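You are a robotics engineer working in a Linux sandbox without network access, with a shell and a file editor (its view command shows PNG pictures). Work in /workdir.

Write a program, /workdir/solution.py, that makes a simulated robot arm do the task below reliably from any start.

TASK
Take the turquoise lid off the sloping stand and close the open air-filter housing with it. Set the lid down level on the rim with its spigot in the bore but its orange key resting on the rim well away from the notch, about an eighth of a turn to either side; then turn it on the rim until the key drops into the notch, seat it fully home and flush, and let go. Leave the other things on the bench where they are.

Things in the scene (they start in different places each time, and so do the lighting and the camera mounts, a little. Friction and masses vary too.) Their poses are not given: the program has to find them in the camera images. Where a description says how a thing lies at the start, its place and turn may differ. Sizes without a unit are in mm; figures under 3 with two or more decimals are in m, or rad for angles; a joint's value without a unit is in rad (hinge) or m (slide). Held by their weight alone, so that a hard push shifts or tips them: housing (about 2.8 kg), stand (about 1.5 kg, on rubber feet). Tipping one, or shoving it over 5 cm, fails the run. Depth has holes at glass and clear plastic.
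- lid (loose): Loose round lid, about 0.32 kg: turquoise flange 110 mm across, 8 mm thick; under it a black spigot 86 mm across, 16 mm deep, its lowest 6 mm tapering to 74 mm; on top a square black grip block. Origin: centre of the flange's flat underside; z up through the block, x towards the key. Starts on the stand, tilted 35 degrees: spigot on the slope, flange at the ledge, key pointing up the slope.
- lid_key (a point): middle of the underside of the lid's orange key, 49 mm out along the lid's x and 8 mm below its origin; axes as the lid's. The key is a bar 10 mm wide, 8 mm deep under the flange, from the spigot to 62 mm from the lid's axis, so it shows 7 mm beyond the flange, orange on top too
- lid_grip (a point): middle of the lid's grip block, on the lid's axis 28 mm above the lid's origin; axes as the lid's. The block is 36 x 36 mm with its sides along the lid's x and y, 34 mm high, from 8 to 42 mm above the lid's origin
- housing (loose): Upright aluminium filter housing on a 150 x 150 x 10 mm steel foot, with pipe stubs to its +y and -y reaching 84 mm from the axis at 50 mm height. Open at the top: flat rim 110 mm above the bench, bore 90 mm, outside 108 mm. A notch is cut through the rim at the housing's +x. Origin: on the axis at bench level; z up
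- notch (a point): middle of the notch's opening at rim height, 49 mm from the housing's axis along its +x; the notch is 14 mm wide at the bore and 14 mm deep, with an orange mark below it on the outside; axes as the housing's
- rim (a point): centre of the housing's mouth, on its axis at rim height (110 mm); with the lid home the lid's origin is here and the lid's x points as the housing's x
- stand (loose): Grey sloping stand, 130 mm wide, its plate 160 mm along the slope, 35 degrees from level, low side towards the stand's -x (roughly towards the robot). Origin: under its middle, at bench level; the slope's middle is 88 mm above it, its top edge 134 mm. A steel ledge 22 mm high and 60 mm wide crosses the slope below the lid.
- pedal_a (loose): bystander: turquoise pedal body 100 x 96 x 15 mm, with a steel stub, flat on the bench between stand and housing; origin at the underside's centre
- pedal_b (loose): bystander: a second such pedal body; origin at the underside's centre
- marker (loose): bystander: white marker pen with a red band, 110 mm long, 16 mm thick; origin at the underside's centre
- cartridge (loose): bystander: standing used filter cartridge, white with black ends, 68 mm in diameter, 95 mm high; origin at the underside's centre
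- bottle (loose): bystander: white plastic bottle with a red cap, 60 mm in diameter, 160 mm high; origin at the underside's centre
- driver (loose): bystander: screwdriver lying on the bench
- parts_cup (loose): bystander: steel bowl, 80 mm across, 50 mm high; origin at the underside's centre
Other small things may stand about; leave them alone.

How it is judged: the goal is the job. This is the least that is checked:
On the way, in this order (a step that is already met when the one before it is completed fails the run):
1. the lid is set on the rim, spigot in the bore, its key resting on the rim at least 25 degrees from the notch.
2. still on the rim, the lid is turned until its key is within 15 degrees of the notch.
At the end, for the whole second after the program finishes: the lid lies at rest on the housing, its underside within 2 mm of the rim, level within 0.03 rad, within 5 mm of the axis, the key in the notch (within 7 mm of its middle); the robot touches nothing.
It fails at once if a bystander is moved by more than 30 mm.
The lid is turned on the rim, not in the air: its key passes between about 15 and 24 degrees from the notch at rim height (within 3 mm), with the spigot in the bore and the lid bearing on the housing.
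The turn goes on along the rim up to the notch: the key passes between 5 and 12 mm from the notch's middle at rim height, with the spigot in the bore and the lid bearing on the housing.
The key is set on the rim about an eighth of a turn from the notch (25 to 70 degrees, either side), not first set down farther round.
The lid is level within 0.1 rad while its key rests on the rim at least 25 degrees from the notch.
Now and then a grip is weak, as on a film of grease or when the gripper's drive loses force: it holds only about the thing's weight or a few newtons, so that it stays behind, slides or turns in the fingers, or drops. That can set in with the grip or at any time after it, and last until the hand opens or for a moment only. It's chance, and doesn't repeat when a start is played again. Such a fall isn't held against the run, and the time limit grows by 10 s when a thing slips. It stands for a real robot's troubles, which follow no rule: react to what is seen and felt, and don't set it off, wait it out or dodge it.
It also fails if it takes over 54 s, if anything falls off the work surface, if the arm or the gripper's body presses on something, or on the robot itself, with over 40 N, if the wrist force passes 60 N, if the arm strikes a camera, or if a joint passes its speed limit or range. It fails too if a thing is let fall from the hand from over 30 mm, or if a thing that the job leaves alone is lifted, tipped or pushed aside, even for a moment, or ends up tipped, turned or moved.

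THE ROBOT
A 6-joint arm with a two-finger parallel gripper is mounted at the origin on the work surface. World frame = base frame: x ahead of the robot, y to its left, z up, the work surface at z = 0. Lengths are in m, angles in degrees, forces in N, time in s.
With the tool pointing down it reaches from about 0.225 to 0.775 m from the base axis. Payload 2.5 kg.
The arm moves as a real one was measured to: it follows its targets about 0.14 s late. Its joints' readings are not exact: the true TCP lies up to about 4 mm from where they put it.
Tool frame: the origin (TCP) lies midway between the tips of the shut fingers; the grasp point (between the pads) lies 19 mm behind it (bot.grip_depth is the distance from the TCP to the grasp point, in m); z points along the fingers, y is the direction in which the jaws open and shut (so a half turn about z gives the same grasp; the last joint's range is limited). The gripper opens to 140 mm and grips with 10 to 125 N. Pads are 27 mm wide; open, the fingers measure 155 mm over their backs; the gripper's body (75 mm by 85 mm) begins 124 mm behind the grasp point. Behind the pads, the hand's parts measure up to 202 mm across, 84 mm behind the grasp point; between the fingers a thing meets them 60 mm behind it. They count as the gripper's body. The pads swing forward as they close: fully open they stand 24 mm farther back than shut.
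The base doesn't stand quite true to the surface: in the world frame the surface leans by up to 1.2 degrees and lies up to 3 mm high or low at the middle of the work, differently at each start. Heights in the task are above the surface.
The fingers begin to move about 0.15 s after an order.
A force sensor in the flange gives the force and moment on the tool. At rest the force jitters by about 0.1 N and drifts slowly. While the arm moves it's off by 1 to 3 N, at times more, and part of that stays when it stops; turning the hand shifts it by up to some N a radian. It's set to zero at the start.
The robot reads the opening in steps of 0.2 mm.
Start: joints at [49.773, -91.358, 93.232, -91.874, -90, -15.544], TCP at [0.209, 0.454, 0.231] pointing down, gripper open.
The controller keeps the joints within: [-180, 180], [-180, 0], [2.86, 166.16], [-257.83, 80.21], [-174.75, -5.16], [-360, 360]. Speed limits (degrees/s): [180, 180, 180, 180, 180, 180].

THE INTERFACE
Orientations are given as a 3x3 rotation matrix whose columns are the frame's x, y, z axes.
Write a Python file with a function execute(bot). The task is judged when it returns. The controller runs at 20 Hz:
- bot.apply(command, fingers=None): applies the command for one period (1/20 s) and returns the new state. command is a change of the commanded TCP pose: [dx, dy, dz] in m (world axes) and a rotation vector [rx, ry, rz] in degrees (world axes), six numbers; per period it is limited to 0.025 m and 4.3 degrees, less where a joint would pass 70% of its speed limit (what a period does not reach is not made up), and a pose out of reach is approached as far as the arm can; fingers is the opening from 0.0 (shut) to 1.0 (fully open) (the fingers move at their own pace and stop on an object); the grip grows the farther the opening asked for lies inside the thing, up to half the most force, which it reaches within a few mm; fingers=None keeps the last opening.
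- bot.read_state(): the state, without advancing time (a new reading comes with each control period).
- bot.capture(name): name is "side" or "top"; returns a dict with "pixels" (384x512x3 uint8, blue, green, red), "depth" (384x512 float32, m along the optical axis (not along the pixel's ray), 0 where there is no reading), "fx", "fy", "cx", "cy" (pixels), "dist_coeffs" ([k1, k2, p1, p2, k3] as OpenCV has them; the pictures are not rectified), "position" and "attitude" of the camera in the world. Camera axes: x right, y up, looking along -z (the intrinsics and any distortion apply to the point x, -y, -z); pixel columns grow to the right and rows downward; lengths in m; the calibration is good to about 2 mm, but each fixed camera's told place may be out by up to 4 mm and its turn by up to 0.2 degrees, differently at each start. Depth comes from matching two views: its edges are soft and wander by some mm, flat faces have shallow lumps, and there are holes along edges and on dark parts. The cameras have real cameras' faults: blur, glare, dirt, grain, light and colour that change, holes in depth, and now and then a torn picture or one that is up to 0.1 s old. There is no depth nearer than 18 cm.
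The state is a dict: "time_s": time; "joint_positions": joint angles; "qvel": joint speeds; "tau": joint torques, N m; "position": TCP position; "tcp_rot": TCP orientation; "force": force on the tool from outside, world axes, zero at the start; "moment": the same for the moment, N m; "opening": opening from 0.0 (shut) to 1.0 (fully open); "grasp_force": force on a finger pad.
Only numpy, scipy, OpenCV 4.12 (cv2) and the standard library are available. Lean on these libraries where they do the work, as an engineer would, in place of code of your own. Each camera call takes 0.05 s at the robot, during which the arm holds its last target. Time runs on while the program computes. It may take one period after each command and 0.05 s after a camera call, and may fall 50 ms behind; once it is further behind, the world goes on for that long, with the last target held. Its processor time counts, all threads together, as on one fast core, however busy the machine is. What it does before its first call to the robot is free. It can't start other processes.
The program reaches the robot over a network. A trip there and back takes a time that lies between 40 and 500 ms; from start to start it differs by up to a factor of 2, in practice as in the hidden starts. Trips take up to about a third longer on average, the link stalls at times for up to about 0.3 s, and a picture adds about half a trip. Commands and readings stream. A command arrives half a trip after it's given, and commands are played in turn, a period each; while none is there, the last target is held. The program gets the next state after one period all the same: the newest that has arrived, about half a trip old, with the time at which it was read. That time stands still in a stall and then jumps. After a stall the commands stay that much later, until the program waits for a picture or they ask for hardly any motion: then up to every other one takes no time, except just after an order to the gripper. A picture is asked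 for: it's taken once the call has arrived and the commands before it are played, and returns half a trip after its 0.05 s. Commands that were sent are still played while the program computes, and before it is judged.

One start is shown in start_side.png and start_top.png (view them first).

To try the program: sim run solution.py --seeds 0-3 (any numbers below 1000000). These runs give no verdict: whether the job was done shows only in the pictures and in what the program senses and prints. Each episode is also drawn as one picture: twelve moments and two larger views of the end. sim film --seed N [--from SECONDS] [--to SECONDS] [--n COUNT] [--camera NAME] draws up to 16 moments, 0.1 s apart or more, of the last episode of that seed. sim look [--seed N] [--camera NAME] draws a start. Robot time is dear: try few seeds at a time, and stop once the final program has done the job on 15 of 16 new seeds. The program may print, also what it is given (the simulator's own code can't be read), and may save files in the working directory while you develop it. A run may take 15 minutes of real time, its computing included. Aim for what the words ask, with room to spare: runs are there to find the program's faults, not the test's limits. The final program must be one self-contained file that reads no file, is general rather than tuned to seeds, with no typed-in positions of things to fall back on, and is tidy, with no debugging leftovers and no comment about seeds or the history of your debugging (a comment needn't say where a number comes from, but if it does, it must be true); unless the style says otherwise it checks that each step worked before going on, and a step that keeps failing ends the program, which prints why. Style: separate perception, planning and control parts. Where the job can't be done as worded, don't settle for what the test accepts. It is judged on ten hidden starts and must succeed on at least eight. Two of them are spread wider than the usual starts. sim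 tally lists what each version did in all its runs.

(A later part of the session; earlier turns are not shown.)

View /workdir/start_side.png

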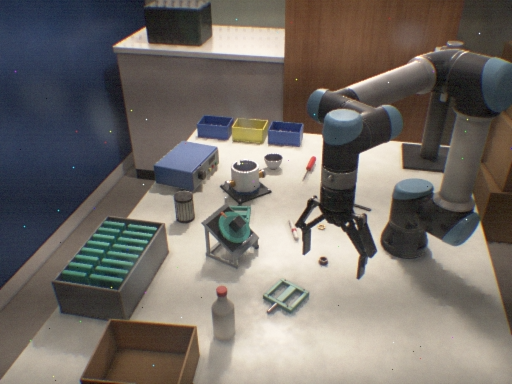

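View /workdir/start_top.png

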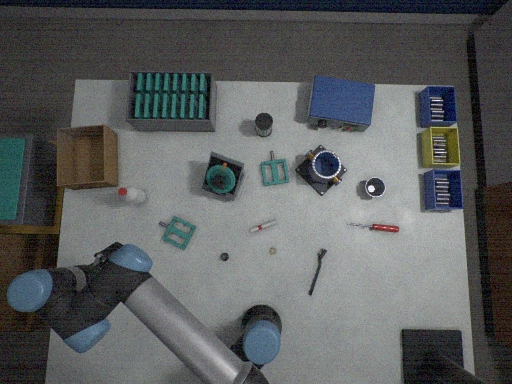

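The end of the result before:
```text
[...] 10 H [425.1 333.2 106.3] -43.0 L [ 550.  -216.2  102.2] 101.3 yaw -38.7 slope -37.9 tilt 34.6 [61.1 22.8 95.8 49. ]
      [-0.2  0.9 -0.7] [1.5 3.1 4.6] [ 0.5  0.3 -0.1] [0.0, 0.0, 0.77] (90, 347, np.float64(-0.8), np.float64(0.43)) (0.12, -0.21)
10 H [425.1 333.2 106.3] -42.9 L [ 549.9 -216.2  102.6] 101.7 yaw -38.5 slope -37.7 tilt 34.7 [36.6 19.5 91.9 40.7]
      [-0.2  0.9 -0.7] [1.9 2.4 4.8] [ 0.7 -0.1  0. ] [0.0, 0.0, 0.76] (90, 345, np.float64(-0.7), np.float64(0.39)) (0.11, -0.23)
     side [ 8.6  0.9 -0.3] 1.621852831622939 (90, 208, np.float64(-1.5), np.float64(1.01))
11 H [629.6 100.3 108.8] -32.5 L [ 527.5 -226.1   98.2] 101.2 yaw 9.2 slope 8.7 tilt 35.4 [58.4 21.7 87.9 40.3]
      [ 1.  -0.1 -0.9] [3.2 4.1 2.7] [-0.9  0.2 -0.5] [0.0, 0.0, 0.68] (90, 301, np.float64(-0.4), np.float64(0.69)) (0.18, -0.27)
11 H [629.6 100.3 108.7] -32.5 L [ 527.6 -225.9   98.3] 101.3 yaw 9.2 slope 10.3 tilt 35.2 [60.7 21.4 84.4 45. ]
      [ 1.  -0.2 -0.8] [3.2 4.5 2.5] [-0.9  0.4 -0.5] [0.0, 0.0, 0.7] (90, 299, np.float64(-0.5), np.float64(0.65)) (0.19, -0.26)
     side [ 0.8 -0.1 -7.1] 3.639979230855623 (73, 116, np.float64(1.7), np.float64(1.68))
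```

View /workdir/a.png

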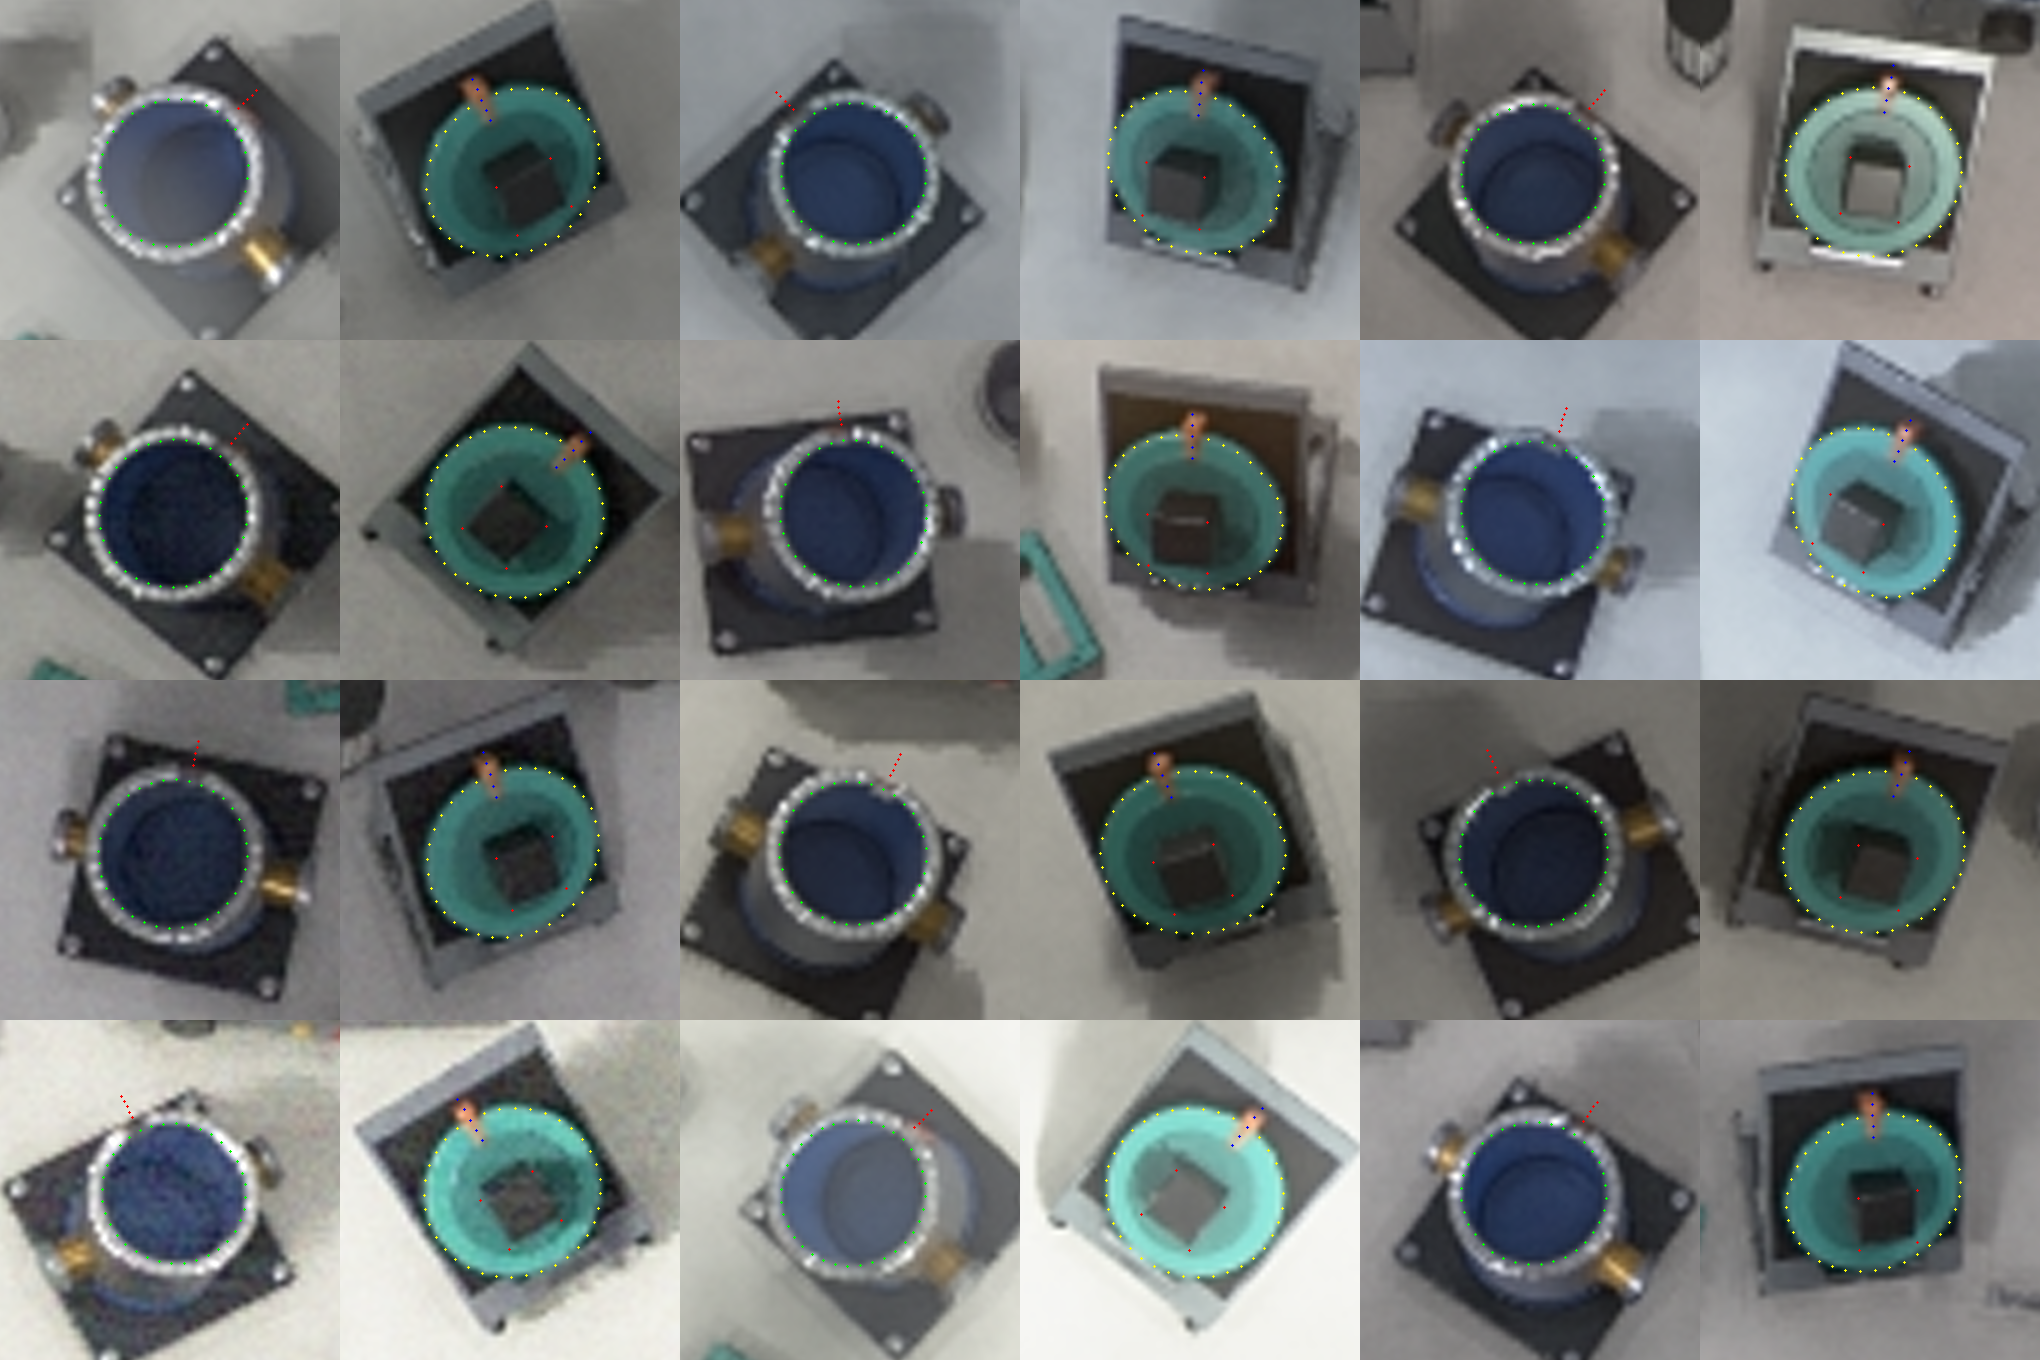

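```bash
cd /workdir; cat > e1_main.py <<'E'
import pickle, os
DBG={}
LOG=[]
class Arm:
    def __init__(s,bot):
        s.bot=bot; s.state=bot.read_state(); s.target=Pose(np.array(s.state['position']),np.array(s.state['tcp_rot'])); s.tag=''
    def step(s,goal=None,fingers=None):
        goal=goal or s.target
        s.state=s.bot.apply(np.r_[goal.p-s.target.p,rotvec(goal.R@s.target.R.T)/DEG],fingers=fingers); s.target=goal
        LOG.append((s.tag,s.target.p,s.target.R,s.state))
    def move(s,goal,v=.35,w=60*DEG,fingers=None):
        a=s.target; r=rotvec(goal.R@a.R.T); d=goal.p-a.p
        n=int(max(np.linalg.norm(d)/v*1.57,np.linalg.norm(r)/w*1.57,.4)/.05)+1
        for i in range(1,n+1):
            t=(1-np.cos(np.pi*i/n))/2; s.step(Pose(a.p+t*d,turn(t*r)@a.R),fingers)
    def wait(s,t,fingers=None):
        for i in range(int(t/.05)): s.step(None,fingers)
def execute(bot):
    np.set_printoptions(precision=2,suppress=True,linewidth=200)
    arm=Arm(bot); pics={}
    pics['top0']=[bot.capture('top') for _ in range(3)];pics['side0']=[bot.capture('side') for _ in range(2)]
    v=View(pics['top0']); b=find_bench(v); v.balance(b); rim=find_housing(v,b); lid=find_lid(v)
    G=Pose(np.array([0,0,.015]),np.diag([1.,-1,-1]))
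    arm.tag='go'; pre=lid.offset(z=.075)@G
    arm.move(Pose(pre.p+[0,0,.06],pre.R),fingers=.5); arm.move(pre); arm.move(lid@G,v=.15); arm.wait(.5)
    arm.tag='close'; arm.wait(1.8,0.0)
    arm.tag='lift'; arm.move(lid.offset(z=.05)@G,v=.15); arm.wait(.5)
    arm.tag='carry'; hov=rim.offset(z=.035,yaw=-np.sign(rim.yaw)*45*DEG)
    arm.move(Pose((lid.offset(z=.05)@G).p+[0,0,.03],(hov@G).R)); arm.move(hov.offset(z=.035)@G); arm.move(hov@G); arm.wait(.6)
    pics['top1']=[bot.capture('top') for _ in range(2)];pics['side1']=[bot.capture('side') for _ in range(3)]
    arm.tag='hover'; arm.wait(.5); f0=arm.state['force']
    arm.tag='down'
    z=.035
    while z>0 and (arm.state['force']-f0)[2]<6:
        z-=.0005 if z>.018 else .00015; arm.step(hov.offset(z=z-.035)@G)
    arm.tag='hold'; arm.wait(1.5)
    arm.tag='up'
    for i in range(30):
        z+=.0001; arm.step(hov.offset(z=z-.035)@G)
    arm.wait(.5)
    for d in (np.array([1,0,0]),np.array([0,1,0])):
        arm.tag='lat'; a=arm.target
        for i in range(80):
            if np.linalg.norm((arm.state['force']-f0)[:2])>6: break
            arm.step(Pose(arm.target.p+d*.00015,a.R))
        arm.wait(.7); arm.move(a); arm.wait(.5)
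    pickle.dump(dict(log=LOG,pics=pics,rim=(rim.p,rim.R),lid=(lid.p,lid.R),hov=(hov.p,hov.R)),open('e1_%d.pkl'%len([f for f in os.listdir('.') if f.startswith('e1_') and f.endswith('pkl')]),'wb'))
E
cat head.py perc.py e1_main.py > e1.py; sim run e1.py --seeds 0-1; ls pics
cat > l1.py <<'E'
import pickle,sys,numpy as np
np.set_printoptions(precision=2,suppress=True,linewidth=220,floatmode='fixed',sign=' ')
D=pickle.load(open(sys.argv[1],'rb')); rim=D['rim'][0]
for i,(tag,p,R,s) in enumerate(D['log']):
    if i%(6 if tag in('go','carry') else 3)==0: print(tag,'%.2f'%s['time_s'],((p-rim)*1e3).round(1),'err',(s['position']-p)*1e3,'F',s['force'],'M',s['moment'],'%.1f %.0f'%(s['opening']*140,s['grasp_force']))
E
python3 l1.py e1_0.pkl
```

```text
seed 0: ran (29.73 s, 0.32 s of it while the program computed)
  peaks (forces smoothed over 0.04 s; joint_speed as a share of its limit): {'wrist_N': 12.74, 'joint_speed': 0.53}
seed 1: ran (27.33 s, 0.26 s of it while the program computed)
  peaks (forces smoothed over 0.04 s; joint_speed as a share of its limit): {'wrist_N': 10.9, 'joint_speed': 0.4}
seed 0 drawn, picture: /workdir/pics/film_14_0.png
seed 1 drawn, picture: /workdir/pics/film_14_1.png
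2 run
film_14_0.png
film_14_1.png
go 1.15 [-296.10  163.90  116.40] err [-0.17  0.45 -0.00] F [ 0.05 -0.02 -0.10] M [-0.01  0.01  0.00] 140.1 0
go 1.47 [-288.00  142.60  116.50] err [-6.66 17.66 -0.19] F [-0.14  1.18 -0.37] M [ 0.10  0.02 -0.00] 113.5 0
go 1.77 [-268.80   91.70  116.90] err [-14.67  39.30  -0.22] F [-0.29  1.79 -0.79] M [ 0.04  0.06  0.01] 69.9 0
go 2.08 [-240.50   16.60  117.40] err [-20.20  54.61  -0.07] F [ 0.12  0.71  0.14] M [-0.06  0.15  0.01] 69.9 0
go 2.37 [-206.10  -74.40  118.10] err [-24.95  67.63  -0.03] F [-0.14  0.52  0.14] M [-0.21  0.24 -0.00] 69.9 0
go 2.67 [-169.40 -171.60  118.80] err [-26.52  71.60  -0.32] F [ 1.04  0.29  0.97] M [-0.32  0.36 -0.00] 69.9 0
go 2.97 [-134.30 -264.40  119.40] err [-25.06  68.31  -0.66] F [ 1.93  0.13  2.41] M [-0.43  0.50 -0.03] 69.9 0
go 3.27 [-104.80 -342.70  120.00] err [-20.72  57.16  -0.48] F [ 2.20 -1.15  3.03] M [-0.52  0.64 -0.04] 69.9 0
go 3.56 [ -83.80 -398.10  120.40] err [-15.11  41.22  -0.23] F [ 2.63 -2.86  2.22] M [-0.58  0.74 -0.08] 69.9 0
go 3.86 [ -73.90 -424.60  120.60] err [-6.93 18.60 -0.14] F [ 2.22 -2.11  2.96] M [-0.58  0.83 -0.08] 69.9 0
go 4.17 [ -73.20 -426.40   95.80] err [-0.31  0.78 23.83] F [ 2.23 -1.77  4.06] M [-0.52  0.78 -0.07] 69.9 0
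go 4.47 [ -72.80 -426.20   60.00] err [-0.28 -0.39 18.80] F [ 2.64 -1.02  2.04] M [-0.57  0.91 -0.06] 69.9 0
go 4.77 [ -58.20 -418.10   35.80] err [-11.90  -6.78  20.26] F [ 1.30 -2.80  3.57] M [-0.54  0.87 -0.06] 69.9 0
go 5.07 [ -39.00 -407.50    4.10] err [-13.31  -7.71  22.18] F [ 2.26 -2.59  2.46] M [-0.55  0.86 -0.06] 69.9 0
go 5.38 [ -35.90 -405.80   -1.10] err [-1.41 -0.68  2.15] F [ 2.35 -1.39  3.11] M [-0.53  0.85 -0.06] 69.9 0
go 5.67 [ -35.90 -405.80   -1.10] err [-0.03  0.01  0.02] F [ 2.49 -2.14  3.35] M [-0.54  0.86 -0.06] 69.9 0
close 5.83 [ -35.90 -405.80   -1.10] err [-0.01 -0.00  0.00] F [ 2.14 -2.24  3.09] M [-0.54  0.86 -0.06] 69.9 0
close 5.97 [ -35.90 -405.80   -1.10] err [-0.00  0.00  0.00] F [ 2.10 -2.45  3.44] M [-0.55  0.85 -0.07] 69.0 0
close 6.11 [ -35.90 -405.80   -1.10] err [ 0.02 -0.10  0.03] F [-9.03 -7.33 18.25] M [ 0.26  1.89  0.86] 35.3 15
close 6.27 [ -35.90 -405.80   -1.10] err [ 0.11 -0.32  0.32] F [-2.26 -3.49  9.24] M [-0.39  1.07  0.15] 33.8 61
close 6.41 [ -35.90 -405.80   -1.10] err [ 0.11 -0.32  0.32] F [-2.19 -3.04  9.15] M [-0.40  1.07  0.14] 33.8 61
close 6.57 [ -35.90 -405.80   -1.10] err [ 0.11 -0.32  0.32] F [-2.30 -3.41  8.98] M [-0.39  1.06  0.14] 33.8 61
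close 6.72 [ -35.90 -405.80   -1.10] err [ 0.12 -0.32  0.33] F [-2.63 -3.37  9.17] M [-0.39  1.08  0.14] 33.8 61
close 6.88 [ -35.90 -405.80   -1.10] err [ 0.11 -0.32  0.33] F [-2.42 -3.41  9.16] M [-0.39  1.07  0.14] 33.8 61
close 7.02 [ -35.90 -405.80   -1.10] err [ 0.11 -0.32  0.32] F [-2.39 -3.09  9.16] M [-0.39  1.07  0.14] 33.8 61
close 7.17 [ -35.90 -405.80   -1.10] err [ 0.11 -0.32  0.32] F [-2.29 -3.12  9.28] M [-0.38  1.07  0.15] 33.8 61
close 7.33 [ -35.90 -405.80   -1.10] err [ 0.11 -0.32  0.32] F [-2.09 -3.00  9.40] M [-0.39  1.07  0.14] 33.8 61
close 7.45 [ -35.90 -405.80   -1.10] err [ 0.11 -0.32  0.33] F [-2.07 -3.27  9.45] M [-0.39  1.07  0.14] 33.8 61
lift 7.62 [ -37.90 -406.80    2.10] err [ 2.09  0.77 -2.94] F [-2.40 -3.04  8.87] M [-0.40  1.07  0.15] 33.8 61
lift 7.77 [ -46.60 -411.70   16.50] err [  9.72   5.61 -16.39] F [ 4.93 -0.42 -0.18] M [-0.46  0.68 -0.07] 33.8 61
lift 7.92 [ -56.50 -417.10   32.90] err [ 13.61   7.87 -23.50] F [ 2.75 -0.14 -0.66] M [-0.84  1.38 -0.06] 33.8 61
lift 8.07 [ -60.80 -419.50   40.00] err [  8.19   4.48 -14.09] F [ 2.65 -0.94 -0.31] M [-0.83  1.38 -0.05] 33.8 61
lift 8.22 [ -60.80 -419.50   40.00] err [ 1.70  0.76 -3.06] F [ 1.66 -2.03  1.06] M [-0.83  1.39 -0.05] 33.8 61
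lift 8.36 [ -60.80 -419.50   40.00] err [ 0.11  0.10 -0.67] F [ 2.22 -2.45  0.09] M [-0.83  1.39 -0.06] 33.8 61
lift 8.52 [ -60.80 -419.50   40.00] err [-0.17  0.06 -0.32] F [ 2.20 -1.97 -0.33] M [-0.84  1.39 -0.06] 33.8 61
carry 8.67 [ -60.80 -419.50   40.60] err [-0.21  0.09 -0.85] F [ 2.29 -2.14 -0.20] M [-0.84  1.39 -0.05] 33.8 61
carry 8.97 [ -60.80 -419.50   48.10] err [-0.44  0.07 -6.65] F [ 1.71 -3.14 -0.48] M [-0.84  1.38 -0.07] 33.8 61
carry 9.27 [ -60.80 -419.50   60.00] err [-0.76  0.40 -9.74] F [ 3.63 -2.32 -1.03] M [-0.52  0.92 -0.06] 33.8 61
carry 9.57 [ -60.80 -419.50   68.80] err [-0.42  0.32 -6.25] F [ 4.15 -3.04 -2.52] M [-0.26  0.24 -0.05] 33.8 61
carry 9.87 [ -59.80 -413.10   70.30] err [-0.92 -6.19 -1.15] F [ 4.26 -3.79 -3.53] M [-0.19 -0.16 -0.05] 33.8 61
carry 10.18 [ -52.70 -364.20   72.00] err [ -5.58 -37.83  -1.66] F [ 3.93 -4.97 -3.41] M [-0.37 -0.12 -0.05] 33.8 61
carry 10.46 [ -40.20 -278.20   75.10] err [ -9.56 -67.42  -2.66] F [ 4.29 -4.60 -3.92] M [-0.30 -0.14 -0.05] 33.8 61
carry 10.78 [ -25.30 -175.80   78.70] err [-10.04 -73.21  -2.79] F [ 3.07 -5.22 -2.52] M [-0.21 -0.14 -0.05] 33.8 61
carry 11.07 [-11.70 -81.80  82.10] err [ -8.94 -65.74  -2.43] F [ 3.79 -3.74 -4.42] M [-0.12 -0.15 -0.04] 33.8 61
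carry 11.37 [ -2.50 -18.70  84.40] err [ -6.13 -44.25  -1.72] F [ 3.72 -4.13 -2.94] M [-0.06 -0.16 -0.05] 33.8 61
carry 11.66 [ 0.10 -1.00 83.90] err [ -1.66 -10.87   0.35] F [ 4.36 -3.68 -2.63] M [ 0.01 -0.18 -0.05] 33.8 61
carry 11.97 [ 0.00 -0.70 54.10] err [ 0.01 -0.42 22.56] F [ 4.16 -3.80 -2.60] M [-0.16 -0.16 -0.04] 33.8 61
carry 12.28 [ 0.00 -0.60 50.00] err [-0.28 -0.10  1.28] F [ 3.63 -3.39 -3.41] M [-0.13 -0.14 -0.04] 33.8 61
carry 12.57 [ 0.00 -0.60 50.00] err [-0.19 -0.05 -0.29] F [ 4.01 -3.37 -2.85] M [-0.15 -0.15 -0.05] 33.8 61
hover 13.50 [ 0.00 -0.60 50.00] err [-0.19 -0.05 -0.31] F [ 4.08 -3.57 -2.67] M [-0.15 -0.15 -0.04] 33.8 61
hover 13.64 [ 0.00 -0.60 50.00] err [-0.19 -0.05 -0.31] F [ 4.08 -3.73 -2.87] M [-0.15 -0.14 -0.04] 33.8 61
hover 13.80 [ 0.00 -0.60 50.00] err [-0.18 -0.05 -0.31] F [ 3.72 -3.60 -2.60] M [-0.14 -0.15 -0.05] 33.8 61
down 13.96 [ 0.00 -0.60 49.50] err [-0.18 -0.05  0.19] F [ 3.63 -3.48 -2.20] M [-0.14 -0.15 -0.04] 33.8 61
down 14.10 [ 0.00 -0.60 48.00] err [-0.16 -0.07  1.50] F [ 3.69 -3.39 -1.99] M [-0.14 -0.15 -0.04] 33.8 61
down 14.25 [ 0.00 -0.60 46.50] err [-0.18 -0.07  1.79] F [ 3.88 -3.61 -2.34] M [-0.14 -0.15 -0.05] 33.8 61
down 14.40 [ 0.00 -0.60 45.00] err [-0.18 -0.07  1.83] F [ 4.36 -4.19 -2.86] M [-0.17 -0.15 -0.05] 33.8 61
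down 14.54 [ 0.00 -0.50 43.50] err [-0.19 -0.08  1.91] F [ 3.90 -4.12 -2.79] M [-0.17 -0.15 -0.05] 33.8 61
down 14.70 [ 0.00 -0.50 42.00] err [-0.18 -0.08  1.90] F [ 4.22 -3.99 -2.88] M [-0.15 -0.16 -0.05] 33.8 61
down 14.85 [ 0.00 -0.50 40.50] err [-0.19 -0.08  1.90] F [ 4.10 -4.12 -2.87] M [-0.16 -0.15 -0.06] 33.8 61
down 15.00 [ 0.00 -0.50 39.00] err [-0.19 -0.07  1.91] F [ 3.88 -3.87 -3.07] M [-0.16 -0.15 -0.05] 33.8 61
down 15.15 [ 0.00 -0.50 37.50] err [-0.19 -0.08  1.91] F [ 3.19 -3.83 -2.82] M [-0.16 -0.14 -0.04] 33.8 61
down 15.30 [ 0.00 -0.40 36.00] err [-0.19 -0.08  1.90] F [ 4.21 -4.15 -2.81] M [-0.16 -0.16 -0.04] 33.8 61
down 15.45 [ 0.00 -0.40 34.50] err [-0.19 -0.08  1.91] F [ 4.25 -3.63 -2.80] M [-0.17 -0.15 -0.05] 33.8 61
down 15.59 [ 0.00 -0.40 33.00] err [-0.19 -0.08  1.99] F [ 3.96 -4.27 -2.68] M [-0.17 -0.15 -0.05] 33.8 61
down 15.76 [ 0.00 -0.40 32.50] err [-0.20 -0.07  0.79] F [ 5.05 -3.54 -2.86] M [-0.15 -0.17 -0.05] 33.8 61
down 15.90 [ 0.00 -0.40 32.10] err [-0.20 -0.06  0.41] F [ 4.20 -3.58 -3.06] M [-0.15 -0.15 -0.05] 33.8 61
down 16.03 [ 0.00 -0.40 31.60] err [-0.20 -0.06  0.41] F [ 4.26 -3.58 -2.75] M [-0.14 -0.17 -0.05] 33.8 61
down 16.20 [ 0.00 -0.40 31.20] err [-0.19 -0.06  0.36] F [ 4.13 -3.66 -3.08] M [-0.15 -0.15 -0.05] 33.8 61
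down 16.35 [ 0.00 -0.40 30.70] err [-0.20 -0.06  0.35] F [ 3.83 -3.52 -2.59] M [-0.14 -0.14 -0.05] 33.8 61
down 16.48 [ 0.00 -0.40 30.30] err [-0.20 -0.06  0.41] F [ 4.23 -3.78 -2.90] M [-0.14 -0.14 -0.04] 33.8 61
down 16.64 [ 0.00 -0.40 29.80] err [-0.20 -0.06  0.43] F [ 3.95 -3.27 -2.71] M [-0.15 -0.15 -0.05] 33.8 61
down 16.81 [ 0.00 -0.40 29.40] err [-0.19 -0.06  0.40] F [ 3.72 -3.17 -3.17] M [-0.15 -0.15 -0.04] 33.8 61
down 16.94 [ 0.00 -0.40 28.90] err [-0.20 -0.06  0.46] F [ 3.86 -3.83 -3.06] M [-0.16 -0.16 -0.05] 33.8 61
down 17.10 [ 0.00 -0.40 28.50] err [-0.19 -0.07  0.43] F [ 4.45 -3.45 -2.62] M [-0.17 -0.16 -0.06] 33.8 61
down 17.26 [ 0.00 -0.30 28.00] err [-0.20 -0.06  0.41] F [ 4.20 -3.73 -2.67] M [-0.17 -0.16 -0.05] 33.8 61
down 17.40 [ 0.00 -0.30 27.60] err [-0.19 -0.06  0.43] F [ 3.76 -4.15 -2.70] M [-0.17 -0.17 -0.05] 33.8 61
down 17.54 [ 0.00 -0.30 27.10] err [-0.20 -0.06  0.46] F [ 4.10 -4.36 -2.73] M [-0.18 -0.15 -0.05] 33.8 61
down 17.71 [ 0.00 -0.30 26.70] err [-0.20 -0.07  0.40] F [ 3.49 -4.36 -3.39] M [-0.17 -0.14 -0.04] 33.8 61
down 17.85 [ 0.00 -0.30 26.20] err [-0.20 -0.06  0.43] F [ 3.65 -3.55 -3.67] M [-0.15 -0.14 -0.05] 33.8 61
down 18.01 [ 0.00 -0.30 25.80] err [-0.20 -0.06  0.40] F [ 3.97 -3.92 -2.72] M [-0.16 -0.15 -0.05] 33.8 61
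down 18.15 [ 0.00 -0.30 25.30] err [-0.20 -0.06  0.43] F [ 4.39 -3.83 -2.81] M [-0.15 -0.16 -0.05] 33.8 61
down 18.29 [ 0.00 -0.30 24.90] err [-0.20 -0.06  0.46] F [ 4.33 -3.81 -3.02] M [-0.16 -0.16 -0.04] 33.8 61
down 18.38 [ 0.00 -0.30 24.40] err [-0.20 -0.07  0.66] F [ 3.95 -3.81 -2.76] M [-0.17 -0.15 -0.05] 33.8 61
down 18.59 [ 0.00 -0.30 24.00] err [-0.20 -0.06  0.52] F [ 4.10 -3.97 -2.31] M [-0.16 -0.16 -0.06] 33.8 61
down 18.75 [ 0.00 -0.30 23.50] err [-0.20 -0.06  0.57] F [ 4.06 -3.98 -2.93] M [-0.16 -0.15 -0.05] 33.8 61
down 18.90 [ 0.00 -0.30 23.10] err [-0.20 -0.07  0.58] F [ 4.29 -4.10 -3.08] M [-0.17 -0.16 -0.06] 33.8 61
down 19.05 [ 0.00 -0.30 22.60] err [-0.19 -0.06  0.58] F [ 4.74 -4.35 -2.84] M [-0.18 -0.16 -0.06] 33.8 61
down 19.20 [ 0.00 -0.30 22.20] err [-0.20 -0.06  0.58] F [ 4.44 -4.09 -2.78] M [-0.16 -0.16 -0.05] 33.8 61
down 19.35 [ 0.00 -0.30 21.70] err [-0.19 -0.06  0.60] F [ 3.80 -3.97 -1.86] M [-0.18 -0.10 -0.05] 33.8 61
down 19.50 [ 0.00 -0.30 21.30] err [-0.04 -0.01  0.87] F [ 3.13 -4.06  1.17] M [-0.22 -0.01 -0.05] 33.8 62
down 19.65 [ 0.00 -0.30 20.80] err [ 0.05  0.03  1.15] F [ 2.03 -4.25  4.85] M [-0.33  0.34 -0.06] 33.8 62
hold 19.80 [ 0.00 -0.30 20.80] err [ 0.10  0.06  0.98] F [ 0.25 -4.33  8.77] M [-0.51  0.84 -0.06] 33.8 62
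hold 19.96 [ 0.00 -0.30 20.80] err [ 0.11  0.08  0.86] F [-1.28 -5.16 11.63] M [-0.67  1.25 -0.06] 33.8 63
hold 20.10 [ 0.00 -0.30 20.80] err [ 0.11  0.08  0.86] F [-1.68 -5.32 11.77] M [-0.67  1.29 -0.06] 33.8 63
hold 20.24 [ 0.00 -0.30 20.80] err [ 0.11  0.08  0.86] F [-1.45 -5.19 11.94] M [-0.68  1.30 -0.06] 33.8 63
hold 20.41 [ 0.00 -0.30 20.80] err [ 0.11  0.08  0.85] F [-1.73 -4.85 11.78] M [-0.68  1.29 -0.06] 33.8 63
hold 20.54 [ 0.00 -0.30 20.80] err [ 0.11  0.08  0.85] F [-1.46 -5.38 11.95] M [-0.69  1.30 -0.07] 33.8 63
hold 20.70 [ 0.00 -0.30 20.80] err [ 0.11  0.08  0.85] F [-1.43 -5.13 11.57] M [-0.69  1.29 -0.07] 33.8 63
hold 20.85 [ 0.00 -0.30 20.80] err [ 0.11  0.08  0.85] F [-1.58 -5.41 11.79] M [-0.67  1.28 -0.07] 33.8 63
hold 21.01 [ 0.00 -0.30 20.80] err [ 0.11  0.08  0.86] F [-1.58 -5.19 11.54] M [-0.68  1.29 -0.07] 33.8 63
hold 21.15 [ 0.00 -0.30 20.80] err [ 0.11  0.07  0.86] F [-1.27 -5.04 11.47] M [-0.68  1.29 -0.07] 33.8 63
up 21.30 [ 0.00 -0.30 21.10] err [ 0.11  0.08  0.56] F [-1.26 -4.90 11.37] M [-0.68  1.26 -0.06] 33.8 63
up 21.46 [ 0.00 -0.30 21.40] err [ 0.13  0.07  0.35] F [ 0.19 -4.35  8.61] M [-0.53  0.84 -0.06] 33.8 63
up 21.60 [ 0.00 -0.30 21.70] err [ 0.14  0.07  0.15] F [ 2.08 -4.49  6.32] M [-0.38  0.39 -0.05] 33.8 62
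up 21.74 [ 0.00 -0.30 22.00] err [ 0.15  0.06 -0.05] F [ 3.20 -4.02  3.35] M [-0.24 -0.07 -0.03] 33.8 62
up 21.91 [ 0.00 -0.30 22.30] err [ 0.13  0.03 -0.23] F [ 4.49 -3.57  0.99] M [-0.16 -0.35 -0.04] 33.8 62
up 22.05 [ 0.00 -0.30 22.60] err [ 0.05 -0.00 -0.41] F [ 4.53 -3.40 -0.55] M [-0.14 -0.38 -0.05] 33.8 62
up 22.15 [ 0.00 -0.30 22.90] err [-0.04 -0.02 -0.64] F [ 4.18 -3.21 -1.93] M [-0.12 -0.30 -0.05] 33.8 61
up 22.35 [ 0.00 -0.30 23.20] err [-0.19 -0.05 -0.76] F [ 4.25 -2.96 -3.04] M [-0.14 -0.15 -0.05] 33.8 61
up 22.50 [ 0.00 -0.30 23.50] err [-0.21 -0.05 -0.92] F [ 4.41 -3.29 -3.10] M [-0.14 -0.15 -0.06] 33.8 61
up 22.63 [ 0.00 -0.30 23.80] err [-0.20 -0.05 -0.82] F [ 4.26 -3.59 -3.37] M [-0.15 -0.15 -0.05] 33.8 61
up 22.81 [ 0.00 -0.30 23.80] err [-0.20 -0.05 -0.43] F [ 4.03 -3.55 -3.19] M [-0.15 -0.17 -0.05] 33.8 61
up 22.94 [ 0.00 -0.30 23.80] err [-0.20 -0.05 -0.33] F [ 4.46 -3.29 -3.06] M [-0.15 -0.16 -0.05] 33.8 61
up 23.10 [ 0.00 -0.30 23.80] err [-0.20 -0.06 -0.31] F [ 4.31 -3.24 -3.30] M [-0.15 -0.16 -0.05] 33.8 61
lat 23.25 [ 0.30 -0.30 23.80] err [-0.50 -0.06 -0.31] F [ 4.45 -3.42 -3.27] M [-0.15 -0.15 -0.05] 33.8 61
lat 23.40 [ 0.80 -0.30 23.80] err [-0.80 -0.07 -0.31] F [ 4.36 -3.50 -3.06] M [-0.15 -0.16 -0.05] 33.8 61
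lat 23.54 [ 1.20 -0.30 23.80] err [-0.89 -0.06 -0.31] F [ 3.98 -3.33 -2.80] M [-0.16 -0.09 -0.05] 33.8 61
lat 23.70 [ 1.70 -0.30 23.80] err [-1.02 -0.07 -0.37] F [ 2.61 -4.27 -2.43] M [-0.29  0.38 -0.03] 33.8 61
lat 23.81 [ 2.10 -0.30 23.80] err [-1.29 -0.10 -0.43] F [ 1.28 -4.43 -2.56] M [-0.40  0.80 -0.03] 33.8 61
lat 24.00 [ 2.60 -0.30 23.80] err [-1.47 -0.13 -0.54] F [-1.39 -5.12 -2.38] M [-0.58  1.66 -0.01] 33.8 61
lat 24.06 [ 2.90 -0.30 23.80] err [-1.69 -0.14 -0.58] F [-1.82 -5.31 -2.42] M [-0.66  1.94 -0.02] 33.8 61
lat 24.30 [ 2.90 -0.30 23.80] err [-1.15 -0.11 -0.62] F [-1.07 -5.13 -2.43] M [-0.52  1.82 -0.00] 33.8 61
lat 24.45 [ 2.90 -0.30 23.80] err [-1.06 -0.10 -0.62] F [-1.24 -5.14 -2.52] M [-0.51  1.84 -0.01] 33.8 61
lat 24.60 [ 2.90 -0.30 23.80] err [-0.97 -0.09 -0.61] F [-1.29 -4.72 -2.32] M [-0.49  1.84 -0.00] 33.8 61
lat 24.76 [ 2.90 -0.30 23.80] err [-0.95 -0.09 -0.62] F [-1.76 -4.56 -2.35] M [-0.49  1.84  0.00] 33.8 61
lat 24.90 [ 2.20 -0.30 23.80] err [-0.25 -0.09 -0.61] F [-1.24 -4.89 -2.38] M [-0.49  1.81  0.00] 33.8 61
lat 25.05 [ 0.70 -0.30 23.80] err [ 0.92 -0.05 -0.60] F [ 1.47 -4.52 -3.84] M [-0.34  0.94 -0.01] 33.8 61
lat 25.20 [ 0.00 -0.30 23.80] err [ 1.01 -0.07 -0.37] F [ 4.16 -3.77 -3.32] M [-0.17 -0.14 -0.05] 33.8 61
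lat 25.35 [ 0.00 -0.30 23.80] err [ 0.08 -0.05 -0.30] F [ 3.67 -3.78 -3.35] M [-0.16 -0.14 -0.06] 33.8 61
lat 25.51 [ 0.00 -0.30 23.80] err [-0.17 -0.06 -0.30] F [ 4.40 -3.89 -2.95] M [-0.16 -0.16 -0.05] 33.8 61
lat 25.65 [ 0.00 -0.30 23.80] err [-0.20 -0.05 -0.31] F [ 4.44 -3.83 -3.09] M [-0.15 -0.16 -0.06] 33.8 61
lat 25.78 [  0.00   0.00  23.80] err [-0.20 -0.36 -0.31] F [ 4.62 -3.47 -3.05] M [-0.15 -0.16 -0.05] 33.8 61
lat 25.78 [  0.00   0.50  23.80] err [-0.20 -0.81 -0.31] F [ 4.62 -3.47 -3.05] M [-0.15 -0.16 -0.05] 33.8 61
lat 26.10 [  0.00   0.90  23.80] err [-0.20 -0.89 -0.31] F [ 4.25 -4.09 -2.48] M [-0.18 -0.16 -0.05] 33.8 61
lat 26.25 [  0.00   1.40  23.80] err [-0.20 -0.79 -0.31] F [ 4.44 -3.98 -2.99] M [-0.16 -0.16 -0.05] 33.8 61
lat 26.40 [  0.00   1.80  23.80] err [-0.19 -0.84 -0.31] F [ 3.90 -4.92 -3.01] M [-0.45 -0.13 -0.05] 33.8 61
lat 26.55 [  0.00   2.30  23.80] err [-0.19 -1.06 -0.33] F [ 3.67 -7.04 -3.08] M [-1.06 -0.02 -0.04] 33.8 61
lat 26.70 [  0.00   2.70  23.80] err [-0.18 -1.32 -0.36] F [ 3.31 -8.51 -2.45] M [-1.74  0.10 -0.03] 33.8 62
lat 26.85 [  0.00   2.90  23.80] err [-0.18 -1.30 -0.37] F [  2.47 -10.71  -1.84] M [-2.46  0.24 -0.03] 33.8 62
lat 26.92 [  0.00   2.90  23.80] err [-0.17 -1.10 -0.38] F [ 3.26 -9.82 -2.47] M [-2.12  0.12 -0.04] 33.8 62
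lat 27.15 [  0.00   2.90  23.80] err [-0.16 -0.86 -0.37] F [ 3.41 -9.94 -2.24] M [-2.19  0.10 -0.04] 33.8 62
lat 27.30 [  0.00   2.90  23.80] err [-0.16 -0.86 -0.38] F [ 3.48 -9.96 -2.38] M [-2.19  0.11 -0.04] 33.8 62
lat 27.46 [  0.00   2.80  23.80] err [-0.15 -0.77 -0.37] F [  3.20 -10.08  -2.60] M [-2.19  0.10 -0.03] 33.8 62
lat 27.61 [  0.00   1.60  23.80] err [-0.12  0.33 -0.37] F [ 3.35 -9.40 -2.57] M [-2.00  0.04 -0.04] 33.8 62
lat 27.75 [  0.00   0.10  23.80] err [-0.16  1.45 -0.36] F [ 3.91 -5.65 -3.58] M [-0.67 -0.16 -0.05] 33.8 62
lat 27.90 [ 0.00 -0.30 23.80] err [-0.19  0.82 -0.31] F [ 3.80 -3.97 -3.19] M [-0.16 -0.14 -0.05] 33.8 62
lat 28.05 [ 0.00 -0.30 23.80] err [-0.20  0.08 -0.30] F [ 3.62 -3.82 -2.98] M [-0.15 -0.13 -0.05] 33.8 62
lat 28.20 [ 0.00 -0.30 23.80] err [-0.20 -0.05 -0.31] F [ 3.72 -3.65 -3.42] M [-0.15 -0.15 -0.04] 33.8 62
lat 28.36 [ 0.00 -0.30 23.80] err [-0.20 -0.05 -0.31] F [ 4.02 -3.49 -2.99] M [-0.15 -0.14 -0.05] 33.8 62
```

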